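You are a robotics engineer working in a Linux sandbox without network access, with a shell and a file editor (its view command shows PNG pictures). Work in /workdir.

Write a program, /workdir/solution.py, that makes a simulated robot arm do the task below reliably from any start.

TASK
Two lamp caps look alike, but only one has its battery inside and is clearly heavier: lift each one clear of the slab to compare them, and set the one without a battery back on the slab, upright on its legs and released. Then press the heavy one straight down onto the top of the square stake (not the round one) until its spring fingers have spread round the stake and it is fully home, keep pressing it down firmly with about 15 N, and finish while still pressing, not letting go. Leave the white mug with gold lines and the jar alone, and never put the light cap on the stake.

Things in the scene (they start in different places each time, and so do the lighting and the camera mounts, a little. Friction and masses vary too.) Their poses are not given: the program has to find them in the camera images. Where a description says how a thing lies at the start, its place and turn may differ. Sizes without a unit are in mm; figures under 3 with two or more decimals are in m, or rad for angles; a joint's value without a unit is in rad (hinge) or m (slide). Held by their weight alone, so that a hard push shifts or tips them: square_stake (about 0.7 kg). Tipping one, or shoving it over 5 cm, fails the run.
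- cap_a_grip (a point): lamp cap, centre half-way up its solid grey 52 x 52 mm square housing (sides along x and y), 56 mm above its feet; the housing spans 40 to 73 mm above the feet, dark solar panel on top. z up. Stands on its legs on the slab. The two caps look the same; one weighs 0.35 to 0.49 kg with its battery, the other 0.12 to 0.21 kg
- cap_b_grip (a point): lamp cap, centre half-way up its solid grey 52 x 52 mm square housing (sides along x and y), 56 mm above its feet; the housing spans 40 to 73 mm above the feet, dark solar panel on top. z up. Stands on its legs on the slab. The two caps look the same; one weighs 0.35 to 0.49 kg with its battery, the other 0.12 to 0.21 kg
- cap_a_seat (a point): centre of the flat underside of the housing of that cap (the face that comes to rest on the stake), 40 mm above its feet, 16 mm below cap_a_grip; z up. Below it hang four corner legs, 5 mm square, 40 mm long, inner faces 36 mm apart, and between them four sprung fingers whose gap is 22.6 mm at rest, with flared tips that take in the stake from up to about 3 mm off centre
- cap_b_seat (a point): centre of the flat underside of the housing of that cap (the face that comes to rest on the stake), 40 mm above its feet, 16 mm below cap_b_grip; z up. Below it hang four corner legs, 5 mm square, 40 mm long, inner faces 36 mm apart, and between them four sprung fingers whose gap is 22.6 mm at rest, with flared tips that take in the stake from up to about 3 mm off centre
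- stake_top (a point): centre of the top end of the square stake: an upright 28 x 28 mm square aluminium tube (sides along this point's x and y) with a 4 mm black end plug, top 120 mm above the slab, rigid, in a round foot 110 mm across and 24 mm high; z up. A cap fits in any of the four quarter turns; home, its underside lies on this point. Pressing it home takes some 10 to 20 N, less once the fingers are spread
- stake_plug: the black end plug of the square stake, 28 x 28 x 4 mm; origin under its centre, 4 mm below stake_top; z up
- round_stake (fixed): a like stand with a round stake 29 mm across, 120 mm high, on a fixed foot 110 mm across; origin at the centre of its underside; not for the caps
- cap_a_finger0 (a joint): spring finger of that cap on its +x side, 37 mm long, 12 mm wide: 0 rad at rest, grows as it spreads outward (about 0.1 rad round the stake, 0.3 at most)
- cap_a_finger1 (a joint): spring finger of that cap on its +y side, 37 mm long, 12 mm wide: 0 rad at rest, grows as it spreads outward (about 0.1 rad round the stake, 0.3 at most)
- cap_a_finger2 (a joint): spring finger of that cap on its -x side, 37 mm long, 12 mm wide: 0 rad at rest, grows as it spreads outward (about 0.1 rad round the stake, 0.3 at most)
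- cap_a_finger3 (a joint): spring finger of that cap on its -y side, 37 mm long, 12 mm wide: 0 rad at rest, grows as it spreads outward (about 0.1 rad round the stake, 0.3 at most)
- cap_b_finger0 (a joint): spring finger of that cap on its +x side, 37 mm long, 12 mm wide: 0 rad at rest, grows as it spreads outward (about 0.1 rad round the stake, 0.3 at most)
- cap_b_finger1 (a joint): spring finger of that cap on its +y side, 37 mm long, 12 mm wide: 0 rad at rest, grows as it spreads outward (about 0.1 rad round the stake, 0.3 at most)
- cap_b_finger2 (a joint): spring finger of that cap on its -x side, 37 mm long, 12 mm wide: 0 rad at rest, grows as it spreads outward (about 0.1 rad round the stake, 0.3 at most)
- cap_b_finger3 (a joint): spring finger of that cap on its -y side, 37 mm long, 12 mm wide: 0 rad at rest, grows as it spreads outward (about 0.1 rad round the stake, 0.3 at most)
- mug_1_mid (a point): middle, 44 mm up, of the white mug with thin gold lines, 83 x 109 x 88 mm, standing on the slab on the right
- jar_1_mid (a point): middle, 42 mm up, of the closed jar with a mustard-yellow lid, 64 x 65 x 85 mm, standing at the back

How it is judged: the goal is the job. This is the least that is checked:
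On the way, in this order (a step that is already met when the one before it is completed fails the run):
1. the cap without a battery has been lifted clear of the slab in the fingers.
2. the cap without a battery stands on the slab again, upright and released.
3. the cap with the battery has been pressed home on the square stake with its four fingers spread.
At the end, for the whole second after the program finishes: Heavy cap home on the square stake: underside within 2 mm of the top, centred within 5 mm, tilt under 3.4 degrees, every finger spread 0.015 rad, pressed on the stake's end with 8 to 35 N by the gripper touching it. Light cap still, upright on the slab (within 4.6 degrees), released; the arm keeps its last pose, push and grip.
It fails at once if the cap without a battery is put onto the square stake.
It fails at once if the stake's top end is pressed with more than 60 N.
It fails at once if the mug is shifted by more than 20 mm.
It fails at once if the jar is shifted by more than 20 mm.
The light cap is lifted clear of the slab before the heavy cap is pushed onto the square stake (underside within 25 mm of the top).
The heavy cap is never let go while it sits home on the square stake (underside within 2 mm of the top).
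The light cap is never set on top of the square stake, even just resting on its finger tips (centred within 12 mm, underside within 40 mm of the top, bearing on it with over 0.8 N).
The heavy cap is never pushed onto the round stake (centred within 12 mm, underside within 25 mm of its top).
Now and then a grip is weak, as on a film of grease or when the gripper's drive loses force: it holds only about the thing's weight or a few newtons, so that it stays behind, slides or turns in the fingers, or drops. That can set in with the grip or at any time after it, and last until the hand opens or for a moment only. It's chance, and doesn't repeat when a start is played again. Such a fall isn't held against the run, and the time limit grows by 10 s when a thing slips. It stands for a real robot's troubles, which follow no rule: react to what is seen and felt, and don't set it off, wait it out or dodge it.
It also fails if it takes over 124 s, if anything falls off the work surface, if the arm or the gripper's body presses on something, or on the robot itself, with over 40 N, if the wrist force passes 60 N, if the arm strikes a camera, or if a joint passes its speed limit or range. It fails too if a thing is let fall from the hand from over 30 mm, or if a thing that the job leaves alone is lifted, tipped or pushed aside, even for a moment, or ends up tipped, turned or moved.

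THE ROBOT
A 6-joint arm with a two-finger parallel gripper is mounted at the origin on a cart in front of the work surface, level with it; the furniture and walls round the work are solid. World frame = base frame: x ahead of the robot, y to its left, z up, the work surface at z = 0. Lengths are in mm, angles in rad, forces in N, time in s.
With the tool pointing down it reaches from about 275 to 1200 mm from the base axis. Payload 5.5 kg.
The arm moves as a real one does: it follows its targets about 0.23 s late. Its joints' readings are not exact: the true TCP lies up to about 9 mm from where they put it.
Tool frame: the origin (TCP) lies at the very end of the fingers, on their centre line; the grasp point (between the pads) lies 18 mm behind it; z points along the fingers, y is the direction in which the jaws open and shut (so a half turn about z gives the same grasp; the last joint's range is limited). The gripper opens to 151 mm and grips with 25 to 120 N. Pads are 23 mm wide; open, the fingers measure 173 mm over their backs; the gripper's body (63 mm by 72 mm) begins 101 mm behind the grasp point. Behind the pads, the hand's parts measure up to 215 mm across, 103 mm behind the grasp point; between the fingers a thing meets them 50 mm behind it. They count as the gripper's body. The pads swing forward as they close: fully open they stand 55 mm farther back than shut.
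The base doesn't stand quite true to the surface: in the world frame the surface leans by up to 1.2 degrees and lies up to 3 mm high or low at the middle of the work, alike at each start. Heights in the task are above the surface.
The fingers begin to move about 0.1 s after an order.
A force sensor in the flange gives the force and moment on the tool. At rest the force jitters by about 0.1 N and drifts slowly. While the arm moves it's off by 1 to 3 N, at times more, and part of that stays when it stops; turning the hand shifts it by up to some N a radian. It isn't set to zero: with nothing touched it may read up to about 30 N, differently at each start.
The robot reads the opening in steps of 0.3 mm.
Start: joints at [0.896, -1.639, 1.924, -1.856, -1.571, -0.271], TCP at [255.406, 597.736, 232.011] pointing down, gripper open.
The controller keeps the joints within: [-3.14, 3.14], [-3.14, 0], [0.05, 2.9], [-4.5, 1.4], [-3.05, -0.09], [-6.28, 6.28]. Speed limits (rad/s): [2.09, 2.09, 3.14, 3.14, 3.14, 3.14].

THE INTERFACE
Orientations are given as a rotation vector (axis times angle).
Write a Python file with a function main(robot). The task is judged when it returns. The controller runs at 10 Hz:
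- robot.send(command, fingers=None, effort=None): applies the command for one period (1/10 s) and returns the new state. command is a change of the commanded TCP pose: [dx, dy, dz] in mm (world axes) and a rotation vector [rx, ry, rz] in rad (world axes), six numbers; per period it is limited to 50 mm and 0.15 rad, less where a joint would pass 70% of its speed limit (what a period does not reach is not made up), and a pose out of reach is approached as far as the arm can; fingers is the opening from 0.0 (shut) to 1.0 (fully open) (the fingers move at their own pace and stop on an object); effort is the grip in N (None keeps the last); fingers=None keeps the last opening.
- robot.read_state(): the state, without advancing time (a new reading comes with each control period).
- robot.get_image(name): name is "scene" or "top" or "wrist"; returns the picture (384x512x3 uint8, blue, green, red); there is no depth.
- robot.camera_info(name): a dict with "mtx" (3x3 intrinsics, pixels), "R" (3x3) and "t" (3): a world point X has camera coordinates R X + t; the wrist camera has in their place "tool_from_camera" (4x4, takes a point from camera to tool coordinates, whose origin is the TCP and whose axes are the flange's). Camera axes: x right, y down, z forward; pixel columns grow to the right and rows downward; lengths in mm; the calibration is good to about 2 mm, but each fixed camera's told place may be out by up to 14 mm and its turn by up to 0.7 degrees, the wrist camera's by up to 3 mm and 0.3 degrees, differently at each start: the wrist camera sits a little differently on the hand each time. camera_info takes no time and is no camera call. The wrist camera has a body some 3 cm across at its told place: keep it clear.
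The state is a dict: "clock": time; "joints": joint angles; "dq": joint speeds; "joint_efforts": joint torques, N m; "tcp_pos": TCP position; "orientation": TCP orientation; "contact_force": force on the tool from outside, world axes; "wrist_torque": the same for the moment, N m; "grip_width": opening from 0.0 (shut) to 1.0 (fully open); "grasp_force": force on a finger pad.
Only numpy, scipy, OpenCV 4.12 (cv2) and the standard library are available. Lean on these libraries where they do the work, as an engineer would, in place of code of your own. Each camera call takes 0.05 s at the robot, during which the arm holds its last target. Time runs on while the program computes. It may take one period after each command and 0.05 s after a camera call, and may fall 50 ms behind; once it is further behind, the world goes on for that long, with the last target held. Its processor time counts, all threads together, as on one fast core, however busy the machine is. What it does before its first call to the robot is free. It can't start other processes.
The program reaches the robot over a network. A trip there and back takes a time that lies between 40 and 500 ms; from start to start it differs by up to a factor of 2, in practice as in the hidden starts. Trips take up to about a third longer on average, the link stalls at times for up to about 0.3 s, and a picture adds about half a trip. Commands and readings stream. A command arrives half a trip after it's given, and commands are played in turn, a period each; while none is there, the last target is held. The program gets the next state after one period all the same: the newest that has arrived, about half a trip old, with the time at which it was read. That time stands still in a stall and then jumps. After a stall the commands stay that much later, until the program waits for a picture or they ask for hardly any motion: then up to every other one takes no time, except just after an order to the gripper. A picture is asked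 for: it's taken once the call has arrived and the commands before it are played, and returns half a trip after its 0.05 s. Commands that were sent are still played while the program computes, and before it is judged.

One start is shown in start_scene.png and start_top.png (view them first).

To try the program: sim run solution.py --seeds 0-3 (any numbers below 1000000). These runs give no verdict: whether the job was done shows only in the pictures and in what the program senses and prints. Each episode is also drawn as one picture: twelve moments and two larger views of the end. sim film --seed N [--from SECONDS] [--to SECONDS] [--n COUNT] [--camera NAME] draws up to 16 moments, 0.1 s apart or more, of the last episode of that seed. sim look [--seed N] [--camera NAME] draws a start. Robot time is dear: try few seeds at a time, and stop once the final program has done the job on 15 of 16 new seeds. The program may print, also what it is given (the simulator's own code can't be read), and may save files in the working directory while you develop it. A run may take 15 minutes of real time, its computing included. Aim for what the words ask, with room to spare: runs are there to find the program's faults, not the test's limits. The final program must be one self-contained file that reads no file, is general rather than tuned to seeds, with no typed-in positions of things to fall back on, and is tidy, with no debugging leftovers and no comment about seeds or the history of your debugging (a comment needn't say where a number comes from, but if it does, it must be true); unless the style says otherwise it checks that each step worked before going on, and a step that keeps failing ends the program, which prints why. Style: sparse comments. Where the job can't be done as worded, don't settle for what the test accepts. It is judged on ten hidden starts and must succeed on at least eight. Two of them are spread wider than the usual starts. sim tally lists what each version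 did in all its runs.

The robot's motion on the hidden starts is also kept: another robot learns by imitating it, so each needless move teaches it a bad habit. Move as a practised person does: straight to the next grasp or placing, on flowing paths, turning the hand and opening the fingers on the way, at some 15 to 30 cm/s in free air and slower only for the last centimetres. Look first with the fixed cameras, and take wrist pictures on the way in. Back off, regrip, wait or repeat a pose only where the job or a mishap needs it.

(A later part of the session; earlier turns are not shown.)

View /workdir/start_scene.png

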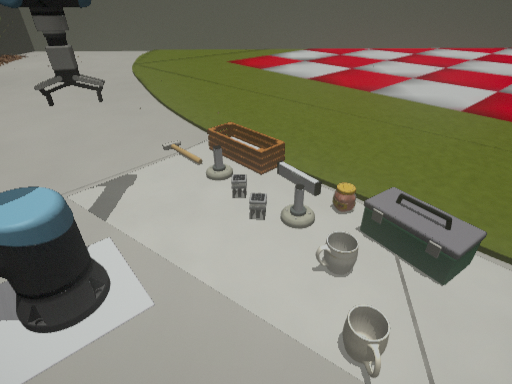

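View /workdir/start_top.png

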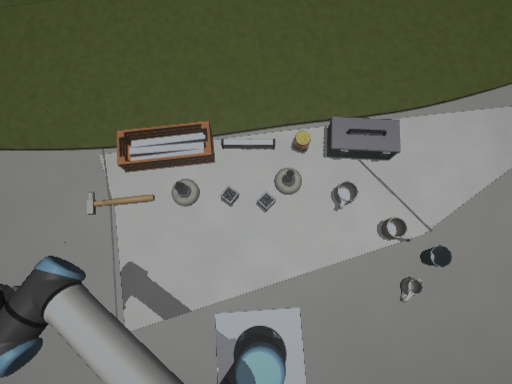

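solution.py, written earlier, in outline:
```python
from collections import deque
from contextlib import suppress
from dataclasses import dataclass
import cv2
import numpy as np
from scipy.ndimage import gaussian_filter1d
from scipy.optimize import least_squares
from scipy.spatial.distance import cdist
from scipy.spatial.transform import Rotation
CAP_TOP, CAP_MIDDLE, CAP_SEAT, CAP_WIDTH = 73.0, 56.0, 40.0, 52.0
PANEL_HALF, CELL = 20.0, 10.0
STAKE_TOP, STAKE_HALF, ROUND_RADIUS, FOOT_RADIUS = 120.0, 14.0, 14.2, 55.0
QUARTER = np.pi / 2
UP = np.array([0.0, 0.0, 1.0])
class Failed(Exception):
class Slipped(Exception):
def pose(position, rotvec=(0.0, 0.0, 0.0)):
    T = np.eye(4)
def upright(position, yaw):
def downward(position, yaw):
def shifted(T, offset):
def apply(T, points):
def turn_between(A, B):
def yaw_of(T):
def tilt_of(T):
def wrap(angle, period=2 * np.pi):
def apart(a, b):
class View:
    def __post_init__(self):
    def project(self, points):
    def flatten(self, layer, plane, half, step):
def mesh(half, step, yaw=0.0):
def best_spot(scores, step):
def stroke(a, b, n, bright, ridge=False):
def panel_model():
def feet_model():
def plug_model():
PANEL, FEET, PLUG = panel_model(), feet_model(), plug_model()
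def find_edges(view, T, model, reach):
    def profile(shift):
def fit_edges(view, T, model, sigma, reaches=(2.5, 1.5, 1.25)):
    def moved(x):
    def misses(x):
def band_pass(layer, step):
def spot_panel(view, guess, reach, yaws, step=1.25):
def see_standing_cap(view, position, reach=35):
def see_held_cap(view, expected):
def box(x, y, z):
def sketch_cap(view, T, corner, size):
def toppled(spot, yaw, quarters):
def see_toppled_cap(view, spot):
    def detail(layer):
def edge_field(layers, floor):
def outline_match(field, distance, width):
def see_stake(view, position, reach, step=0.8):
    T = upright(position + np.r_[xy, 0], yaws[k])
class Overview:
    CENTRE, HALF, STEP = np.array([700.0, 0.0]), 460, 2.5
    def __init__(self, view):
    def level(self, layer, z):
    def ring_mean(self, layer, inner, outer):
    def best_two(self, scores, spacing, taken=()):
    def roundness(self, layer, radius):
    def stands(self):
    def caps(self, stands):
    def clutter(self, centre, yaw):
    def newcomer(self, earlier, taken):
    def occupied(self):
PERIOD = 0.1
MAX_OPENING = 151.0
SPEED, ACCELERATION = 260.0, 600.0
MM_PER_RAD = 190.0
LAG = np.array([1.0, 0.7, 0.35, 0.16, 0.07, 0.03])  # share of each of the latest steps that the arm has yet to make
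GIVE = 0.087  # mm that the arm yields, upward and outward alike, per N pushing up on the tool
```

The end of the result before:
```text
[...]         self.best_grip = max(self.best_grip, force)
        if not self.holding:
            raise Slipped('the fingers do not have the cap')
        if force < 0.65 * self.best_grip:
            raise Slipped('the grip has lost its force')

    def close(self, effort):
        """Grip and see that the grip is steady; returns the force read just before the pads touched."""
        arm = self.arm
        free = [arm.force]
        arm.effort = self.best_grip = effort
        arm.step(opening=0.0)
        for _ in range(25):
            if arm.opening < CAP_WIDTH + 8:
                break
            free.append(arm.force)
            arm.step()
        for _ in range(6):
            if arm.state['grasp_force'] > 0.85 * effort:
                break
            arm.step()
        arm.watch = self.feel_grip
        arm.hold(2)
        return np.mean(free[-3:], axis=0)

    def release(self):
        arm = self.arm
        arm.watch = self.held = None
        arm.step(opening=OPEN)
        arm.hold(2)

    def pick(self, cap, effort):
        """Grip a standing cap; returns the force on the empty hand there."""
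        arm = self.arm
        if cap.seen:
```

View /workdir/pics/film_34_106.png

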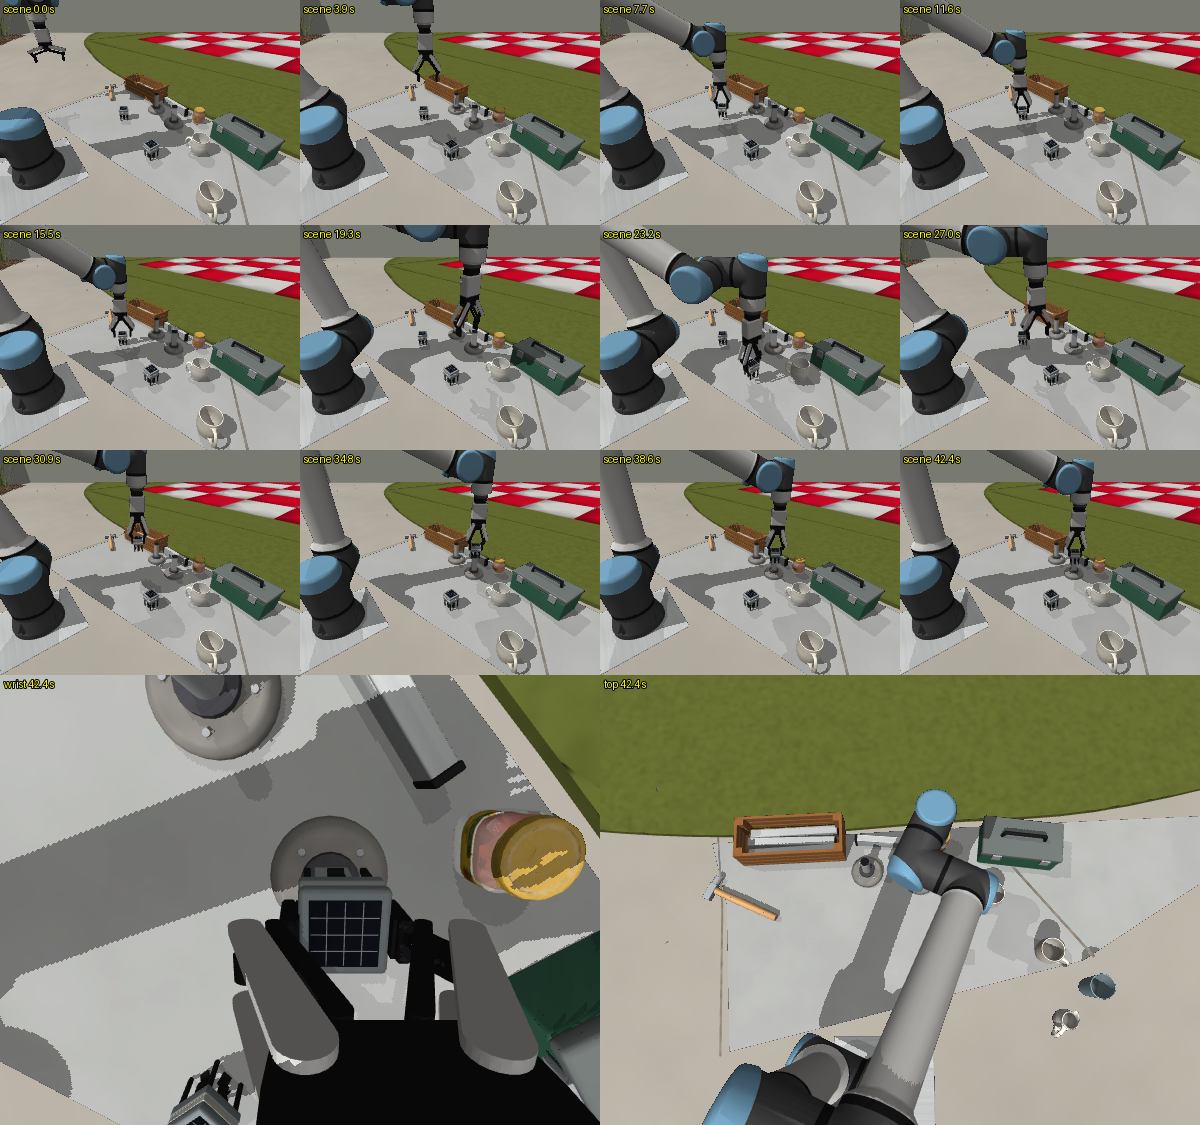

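```bash
cd /workdir && cat exp_drop.py; awk 'length>120{print FILENAME": "FNR": "length}' vis.py ctl.py; python -m pyflakes solution.py 2>&1 | head; cat dev.py exp_drop.py > e2.py; sim run e2.py --seeds 30-31
```

```text

_send = _Rec.send
_d = dict(n=0)
def send(s, c, f=None, e=None):
    if s.log and (_d['n'] or (s.log[-1]['grasp_force'] > 60 and s.log[-1]['tcp_pos'][2] > 170)):
        _d['n'] += 1
        if _d['n'] == 1: f = 60 / 151; print('DROP')
    st = _send(s, c, f, e)
    if 0 < _d['n'] <= 12 and st['grip_width'] > 0.36 and 'shut' not in _d: _d['shut'] = 1; st = _send(s, np.zeros(6), 0.0, e)
    if 0 < _d['n'] <= 25 and st['grip_width'] > 44 / 151 and f is None: st = dict(st, grasp_force=80.0)
    return st
_Rec.send = send
vis.py: 117: 121
ctl.py: 182: 123
ctl.py: 263: 135
seed 30: ran (26.62 s, 0.18 s of it while the program computed)
  peaks (forces smoothed over 0.04 s; joint_speed as a share of its limit): {'wrist_N': 6.8, 'joint_speed': 0.27}
  printed:
    weights: 1.7 N and 4.7 N
    DROP
    slip: the fingers do not have the cap
    Stopped: the fallen cap lies too close to something else to be gripped
    key 44502
seed 31: ran (39.23 s, 0.2 s of it while the program computed)
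  peaks (forces smoothed over 0.04 s; joint_speed as a share of its limit): {'wrist_N': 11.53, 'joint_speed': 0.36}
  printed:
    weights: 4.2 N and 1.8 N
    slip: the grip has lost its force
    DROP
    slip: the fingers do not have the cap
    Stopped: the fallen cap lies too close to something else to be gripped
    key 866694
seed 30 drawn, picture: /workdir/pics/film_36_30.png
seed 31 drawn, picture: /workdir/pics/film_36_31.png
2 run
```

View /workdir/pics/film_36_30.png

View /workdir/pics/film_36_31.png

```bash
cd /workdir && cat tail_dev.py; cat cl.py; cat lg.py
```

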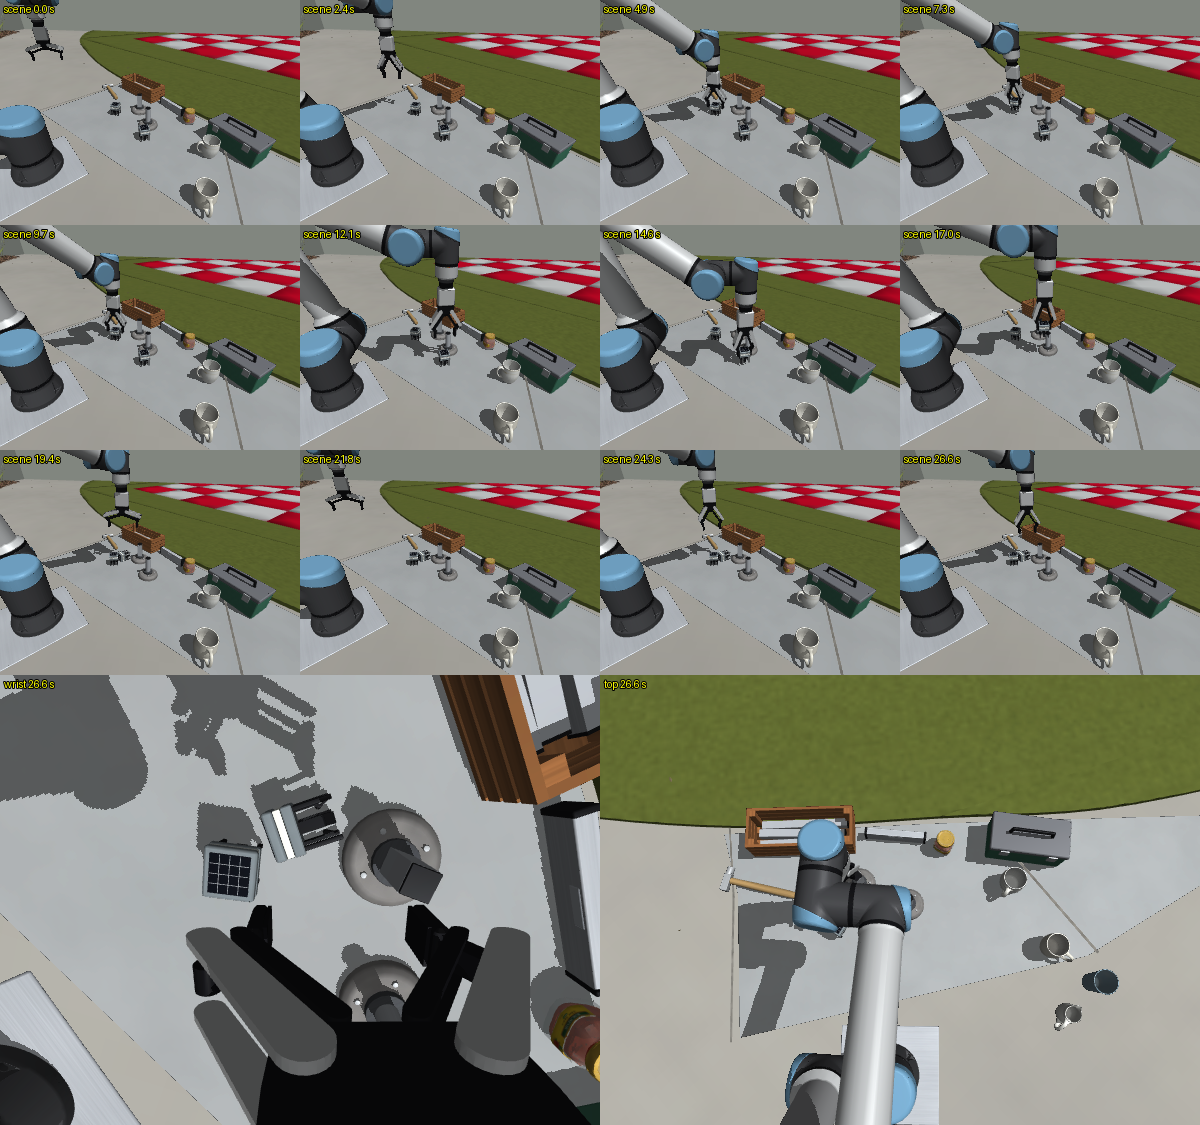

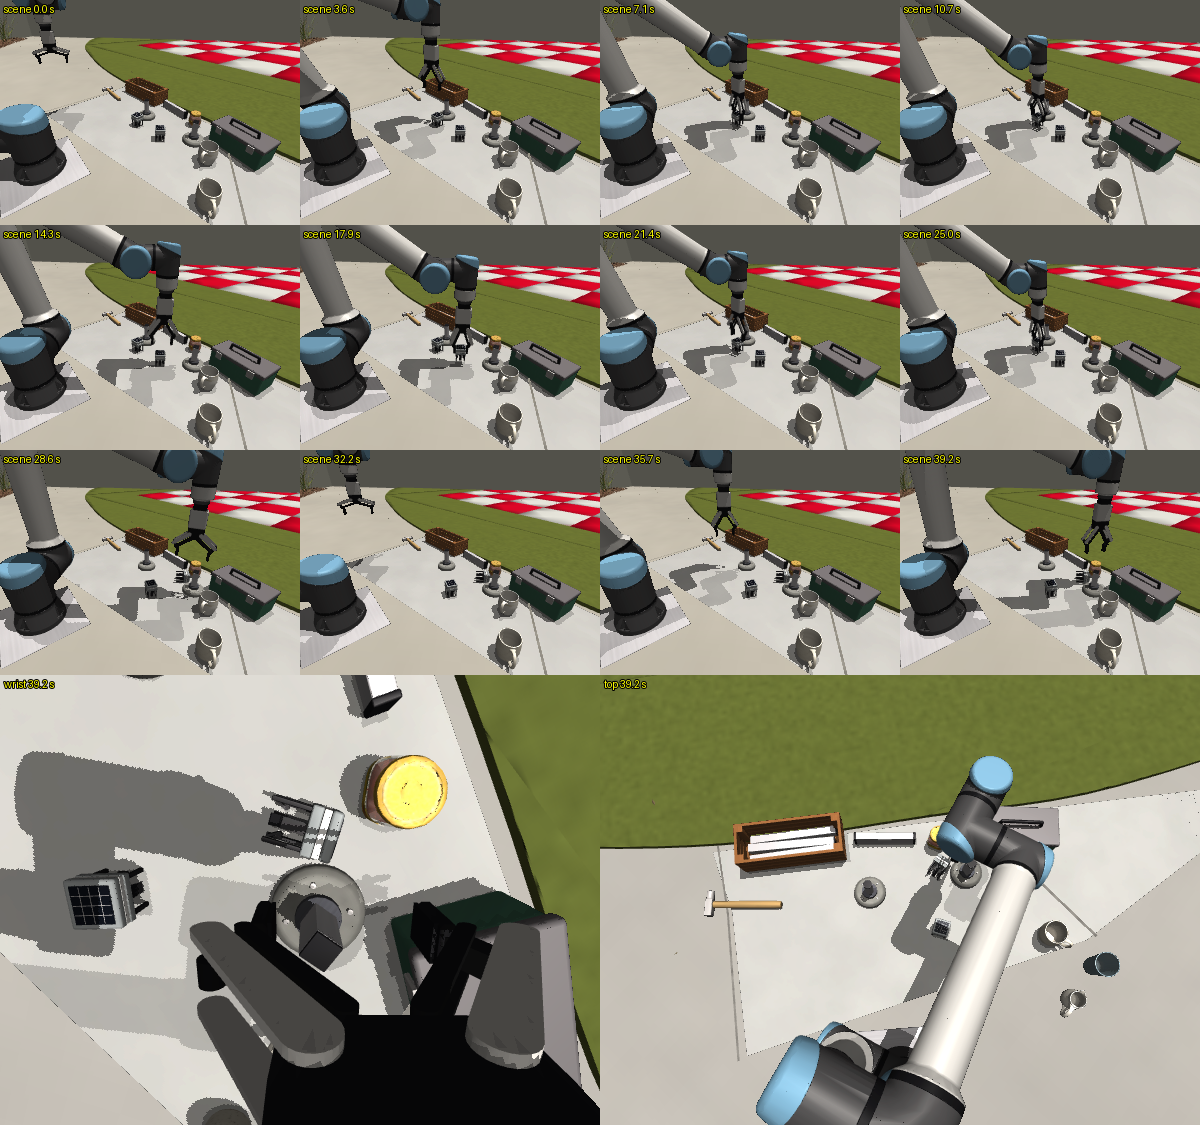

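```text


import pickle as _pk, traceback as _tb
_main = main
class _Rec:
    def __init__(s, r): s.r = r; s.log = []; s.pics = []
    def __getattr__(s, n): return getattr(s.r, n)
    def send(s, c, f=None, e=None):
        st = s.r.send(c, f, e); s.log.append(dict(st, cmd=np.array(c), f=f)); return st
    def get_image(s, n):
        im = s.r.get_image(n); s.pics.append((n, im, s.r.read_state(), len(s.log))); return im
_calls = []
def _wrap(name):
    fn = globals()[name]
    def g(view, *a):
        out = fn(view, *a); _calls.append((name, view.image, view.K, view.camera, a, out)); return out
    globals()[name] = g
for _n in ('see_standing_cap', 'see_held_cap', 'see_stake'): _wrap(_n)
def main(robot):
    np.set_printoptions(precision=3, suppress=True, linewidth=200)
    r = _Rec(robot)
    try: _main(r)
    except Exception: print(_tb.format_exc())
    key = int(r.pics[0][1].sum()) % 1000000
    print('key', key)
    _pk.dump(dict(log=r.log, pics=r.pics, calls=_calls, cam={n: robot.camera_info(n) for n in ('top', 'wrist')}), open('d/r_%d.pkl' % key, 'wb'))

_lean = Press.lean
def lean(self, bottom=None):
    ok = _lean(self, bottom); print('lean', ok, 'push %.1f height %.1f bottom' % (self.push, self.height), bottom, 'side', (self.arm.force - self.hanging)[:2]); return ok
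Press.lean = lean
import pickle,sys,numpy as np
import solution
from solution import *
np.set_printoptions(precision=2,suppress=True,linewidth=200)
L=[]
for key in sys.argv[1:]:
  D=pickle.load(open('d/r_%s.pkl'%key,'rb'));print('==',key)
  for name,im,K,C,a,out in D['calls']:
    v=View(im,K,C);out=getattr(solution,name)(v,*a);T=out[0] if name=='see_stake' else out
    print(name,None if T is None else (T[:3,3],np.degrees(Rotation.from_matrix(T[:3,:3]).as_euler('xyz'))),np.array(out[1:]) if name=='see_stake' else '')
    im=(255*(im/255.)**.7).astype(np.uint8);c=v.project((a[0] if a[0].ndim==1 else a[0][:3,3])+(0 if name=='see_stake' else 73*UP));S=3
    im=cv2.resize(im,None,fx=S,fy=S,interpolation=cv2.INTER_CUBIC)
    if T is not None:
        M=PLUG if name=='see_stake' else np.vstack([PANEL,FEET])
        for p in v.project(apply(T,M[:,:3])): cv2.circle(im,tuple(int(round(x)) for x in (p+.5)*S-.5),1,(0,0,255),-1)
    L.append(cv2.getRectSubPix(im,(320,320),tuple(float(x) for x in (c-[0,8])*S)))
while len(L)%6:L.append(L[0]*0)
cv2.imwrite('m.png',np.vstack([np.hstack(L[i:i+6]) for i in range(0,len(L),6)]))
import pickle,sys,numpy as np
from solution import *
np.set_printoptions(precision=1,suppress=True,linewidth=200)
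D=pickle.load(open('d/r_%s.pkl'%sys.argv[1],'rb'));a,b=float(sys.argv[2]),float(sys.argv[3]);k=int(sys.argv[4]) if len(sys.argv)>4 else 1
P={p[3]:p[0] for p in D['pics']}
for i,l in enumerate(D['log']):
    if a<=l['clock']<=b:
        if i in P: print('PIC',P[i])
        if i%k==0 or l['f'] is not None: print('%.1f'%l['clock'],l['cmd'][:3],l['tcp_pos'],'%.0f'%np.degrees(yaw_of(pose(0,l['orientation']))),l['contact_force'],'%.1f %.0f'%(l['grip_width']*151,l['grasp_force']),'%.2f'%l['joint_efforts'][3],'' if l['f'] is None else 'F%.2f'%l['f'])
```

```bash
cd /workdir && cat > rp.py <<'E'
import pickle,sys,numpy as np, solution as S
from solution import *
np.set_printoptions(precision=1,suppress=True,linewidth=200)
class Rp:
    def __init__(s,D): s.D=D; s.i=0; s.p=0; s.st=D['pics'][0][2]
    def camera_info(s,n): return s.D['cam'][n]
    def read_state(s): return s.st
    def send(s,c,f=None,e=None):
        s.st=s.D['log'][s.i]; s.i+=1; return s.st
    def get_image(s,n):
        p=s.D['pics'][s.p]; s.p+=1; s.st=p[2]; s.i=p[3]; return p[1]
class Stop(Exception): pass
for key in sys.argv[1:]:
    D=pickle.load(open('d/r_%s.pkl'%key,'rb'))
    def tip(self,T,slab,room):
        pickle.dump((T,slab,room.things,self.arm.target),open('d/room_%s.pkl'%key,'wb'))
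        spot=np.r_[apply(T,CAP_MIDDLE*UP)[:2],slab]; h=np.arctan2(T[1,2],T[0,2])
        print('spot',spot,'heading',np.degrees(h))
        print(room.things[np.linalg.norm(room.things[:,:2]-spot[:2],axis=1)<130]-[*spot[:2],0,0])
        for lean in (QUARTER/2,0):
            for flip in (0,np.pi):
                g=leaning(spot,h,lean,flip); print(lean,flip,np.array([room.gap(g,room.HAND[i:i+1]) for i in range(9)]))
        raise Stop
    Job.tip_up=tip
    try: Job(Rp(D)).run()
    except Stop: pass
E
python rp.py 44502 866694
```

```text
weights: 1.7 N and 4.7 N
slip: the fingers do not have the cap
spot [602.7 183.    3.4] heading -6.000000000000048
[[  19.   -76.    20.   128. ]
 [  19.   -76.    55.    28. ]
 [-124.5  -13.6   36.    81. ]]
0.7853981633974483 0 [-11.2  55.3 -23.5  52.8   2.   50.5   5.  -15.   15.6]
0.7853981633974483 3.141592653589793 [ 55.3 -11.2  52.8 -23.5  50.5   2.    5.   90.3  15.6]
0 0 [-10.6  55.6 -11.5  62.   -4.8  51.   27.8 108.4  89.8]
0 3.141592653589793 [ 55.6 -10.6  62.  -11.5  51.   -4.8  27.8 116.2  89.8]
weights: 4.2 N and 1.8 N
slip: the grip has lost its force
slip: the grip has lost its force
Traceback (most recent call last):
  File "/workdir/solution.py", line 614, in retry
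    return step(cap)
  File "/workdir/solution.py", line 963, in mount
    if self.press_on(self.line_up(), cap.weight):
                     ~~~~~~~~~~~~^^
  File "/workdir/solution.py", line 943, in line_up
    self.travel(goal, goal[2, 3] + 5, None)
    ~~~~~~~~~~~^^^^^^^^^^^^^^^^^^^^^^^^^^^^
  File "/workdir/solution.py", line 733, in travel
    self.arm.move(goal, via, opening=opening, turn_above=height - 45)
    ~~~~~~~~~~~~~^^^^^^^^^^^^^^^^^^^^^^^^^^^^^^^^^^^^^^^^^^^^^^^^^^^^
  File "/workdir/solution.py", line 482, in move
    self.step(T, opening)
    ~~~~~~~~~^^^^^^^^^^^^
  File "/workdir/solution.py", line 450, in step
    self.watch()
    ~~~~~~~~~~^^
  File "/workdir/solution.py", line 745, in feel_grip
    raise Slipped('the grip has lost its force')
solution.Slipped: the grip has lost its force

During handling of the above exception, another exception occurred:

Traceback (most recent call last):
  File "/workdir/rp.py", line 25, in <module>
    try: Job(Rp(D)).run()
         ~~~~~~~~~~~~~~^^
  File "/workdir/solution.py", line 609, in run
    self.retry(self.mount, (first, second)[np.argmax(weights)])
    ~~~~~~~~~~^^^^^^^^^^^^^^^^^^^^^^^^^^^^^^^^^^^^^^^^^^^^^^^^^
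  File "/workdir/solution.py", line 617, in retry
    self.recover(cap)
    ~~~~~~~~~~~~^^^^^
  File "/workdir/solution.py", line 845, in recover
    return self.find_again(cap, far=True)
           ~~~~~~~~~~~~~~~^^^^^^^^^^^^^^^
  File "/workdir/solution.py", line 858, in find_again
    self.travel(self.start, opening=MAX_OPENING)
    ~~~~~~~~~~~^^^^^^^^^^^^^^^^^^^^^^^^^^^^^^^^^
  File "/workdir/solution.py", line 733, in travel
    self.arm.move(goal, via, opening=opening, turn_above=height - 45)
    ~~~~~~~~~~~~~^^^^^^^^^^^^^^^^^^^^^^^^^^^^^^^^^^^^^^^^^^^^^^^^^^^^
  File "/workdir/solution.py", line 482, in move
    self.step(T, opening)
    ~~~~~~~~~^^^^^^^^^^^^
  File "/workdir/solution.py", line 446, in step
    self.state = self.robot.send(change, None if opening is None else opening / MAX_OPENING, self.effort)
                 ~~~~~~~~~~~~~~~^^^^^^^^^^^^^^^^^^^^^^^^^^^^^^^^^^^^^^^^^^^^^^^^^^^^^^^^^^^^^^^^^^^^^^^^^
  File "/workdir/rp.py", line 9, in send
    s.st=s.D['log'][s.i]; s.i+=1; return s.st
         ~~~~~~~~~~^^^^^
IndexError: list index out of range
```

```bash
cd /workdir && cat > tp.py <<'E'
import pickle,sys,glob,numpy as np, solution as S
from solution import *
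np.set_printoptions(precision=1,suppress=True,linewidth=200)
L=[]
for key in sys.argv[1:]:
    D=pickle.load(open('d/r_%s.pkl'%key,'rb'))
    for name,im,K,C,a,out in D['calls']:
        if name!='see_standing_cap' or out is not None or a[1:]!=(45,): continue
        v=View(im,K,C); T=see_toppled_cap(v,a[0]); im=im.copy()
        print(key,a[0],None if T is None else (apply(T,56*UP),T[:3,2]))
        cv2.circle(im,tuple(v.project(a[0]+30*UP).astype(int)),3,(0,255,0),-1)
        if T is not None:
            for b,c in ((box((-26,26),(-26,26),(40,73)),(0,0,255)),(box((-23,23),(-23,23),(0,40)),(255,0,0))):
                cv2.polylines(im,[cv2.convexHull(v.project(apply(T,b)).astype(np.int32))],True,c)
        L.append(im)
while len(L)%3:L.append(L[0]*0)
cv2.imwrite('m.png',np.vstack([np.hstack(L[i:i+3]) for i in range(0,len(L),3)]))
E
python tp.py $(ls d | sed -n 's/r_\(.*\).pkl/\1/p')
```

View /workdir/m.png

```text
251873 [409.1  43.6   4. ] (array([383.5,  57.1,  30. ]), array([-0.9,  0.5,  0. ]))
251873 [400. 150.   4.] (array([401.9, 147. ,  30. ]), array([-0.5,  0.8,  0. ]))
44502 [564.1 189.3   3.5] (array([602.7, 183. ,  29.5]), array([ 1. , -0.1,  0. ]))
546956 [ 647.1 -227.2    3.7] (array([ 648.9, -216.5,   29.7]), array([-0.,  1.,  0.]))
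827740 [414.2 199.5   2.9] None
827740 [641.3  13.5   2.9] None
827740 [641.3  13.5   2.9] None
827740 [641.3  13.5   2.9] None
827740 [641.3  13.5   2.9] None
827740 [641.3  13.5   2.9] None
827740 [641.3  13.5   2.9] None
866694 [ 697.1 -188.     4.6] (array([ 699.7, -200.8,   30.6]), array([ 0.8, -0.6,  0. ]))
```

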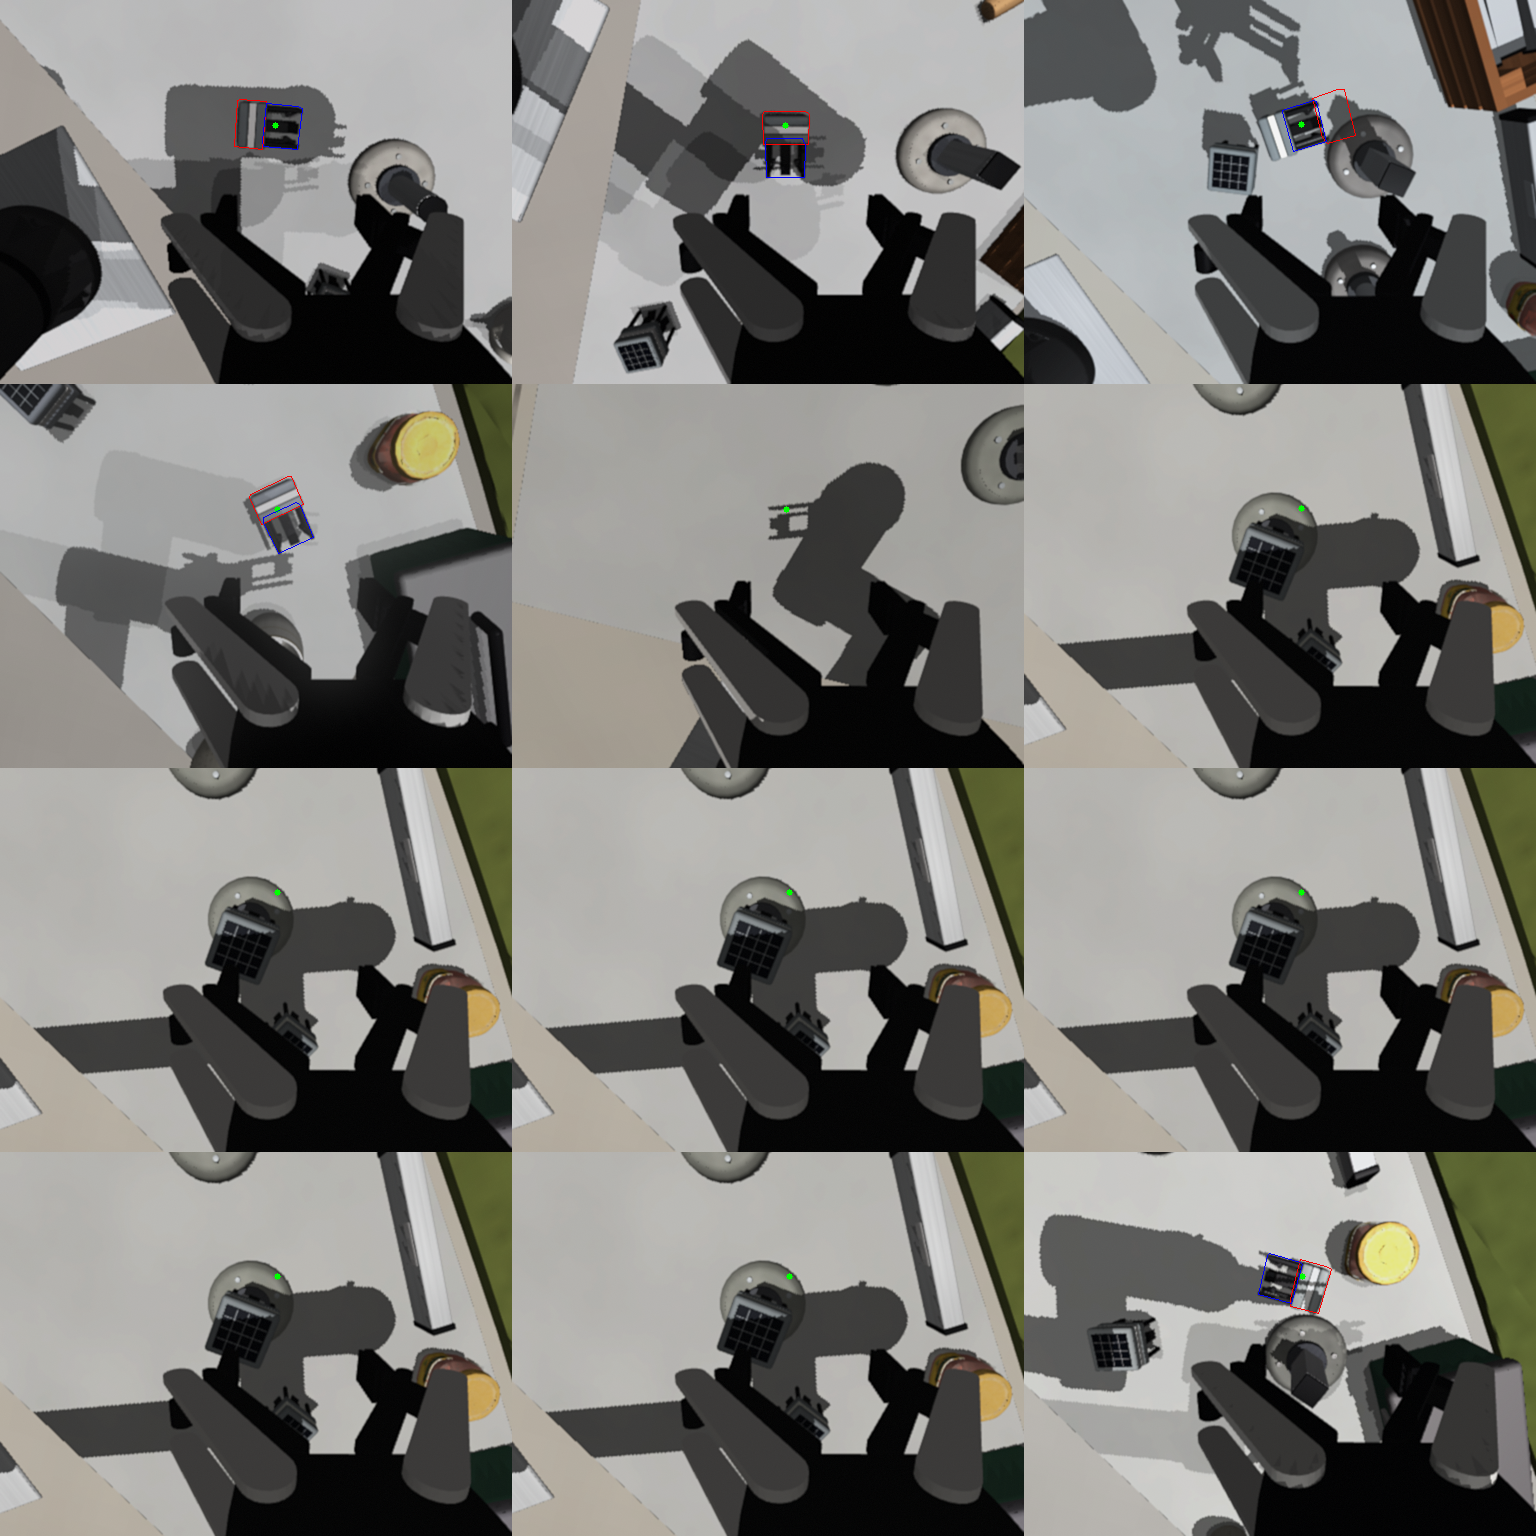

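```bash
cd /workdir && cat > bd.py <<'E'
import pickle,numpy as np
from solution import *
L=[]
for key in ('251873','546956','866694'):
    D=pickle.load(open('d/r_%s.pkl'%key,'rb'))
    for name,im,K,C,a,out in D['calls']:
        if name!='see_standing_cap' or out is not None or a[1:]!=(45,): continue
        v=View(im,K,C); T=see_toppled_cap(v,a[0])
        P=T@pose((-26,0,40))@pose((0,0,0),(0,-QUARTER,0))
        f=v.flatten(im,P,50,0.25)
        print(P[:3,:3].round(1).tolist()); g=np.log(f.mean(2)+10)[150:250].mean(0); print({int(40+(i-200)/4):round(float(g[i]),1) for i in range(180,360,8)})
        for z in (0,40,73): cv2.line(f,(200+4*(z-40),0),(200+4*(z-40),60),(0,0,255))
        L.append(f)
cv2.imwrite('m.png',np.hstack(L))
E
python bd.py
```

View /workdir/m.png

```text
[[-0.9, -0.5, 0.0], [0.5, -0.9, 0.0], [0.0, 0.0, 1.0]]
{35: 3.8, 37: 3.8, 39: 3.9, 41: 4.3, 43: 4.4, 45: 4.4, 47: 4.4, 49: 4.4, 51: 4.5, 53: 5.1, 55: 5.1, 57: 5.1, 59: 4.7, 61: 4.2, 63: 4.4, 65: 4.4, 67: 4.4, 69: 4.2, 71: 4.0, 73: 4.5, 75: 4.6, 77: 4.6, 79: 4.6}
[[-0.5, -0.8, 0.0], [0.8, -0.5, 0.0], [0.0, 0.0, 1.0]]
{35: 3.7, 37: 3.7, 39: 3.7, 41: 3.8, 43: 4.1, 45: 4.3, 47: 4.3, 49: 4.4, 51: 4.3, 53: 4.7, 55: 5.0, 57: 5.1, 59: 5.1, 61: 4.6, 63: 4.2, 65: 4.4, 67: 4.4, 69: 4.4, 71: 4.3, 73: 3.6, 75: 4.0, 77: 4.5, 79: 4.6}
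[[-0.0, -1.0, 0.0], [1.0, -0.0, 0.0], [0.0, 0.0, 1.0]]
{35: 4.4, 37: 4.4, 39: 4.4, 41: 4.7, 43: 4.9, 45: 5.0, 47: 5.0, 49: 5.0, 51: 4.8, 53: 5.2, 55: 5.3, 57: 5.3, 59: 5.3, 61: 4.8, 63: 4.9, 65: 5.0, 67: 5.0, 69: 5.0, 71: 4.8, 73: 4.4, 75: 5.0, 77: 5.2, 79: 5.2}
[[0.8, 0.6, 0.0], [-0.6, 0.8, 0.0], [0.0, 0.0, 1.0]]
{35: 4.1, 37: 4.0, 39: 4.0, 41: 4.7, 43: 4.9, 45: 5.0, 47: 5.0, 49: 4.9, 51: 4.8, 53: 5.1, 55: 5.2, 57: 5.1, 59: 4.9, 61: 4.5, 63: 4.7, 65: 4.8, 67: 4.8, 69: 4.8, 71: 4.8, 73: 5.2, 75: 5.4, 77: 5.4, 79: 5.4}
```

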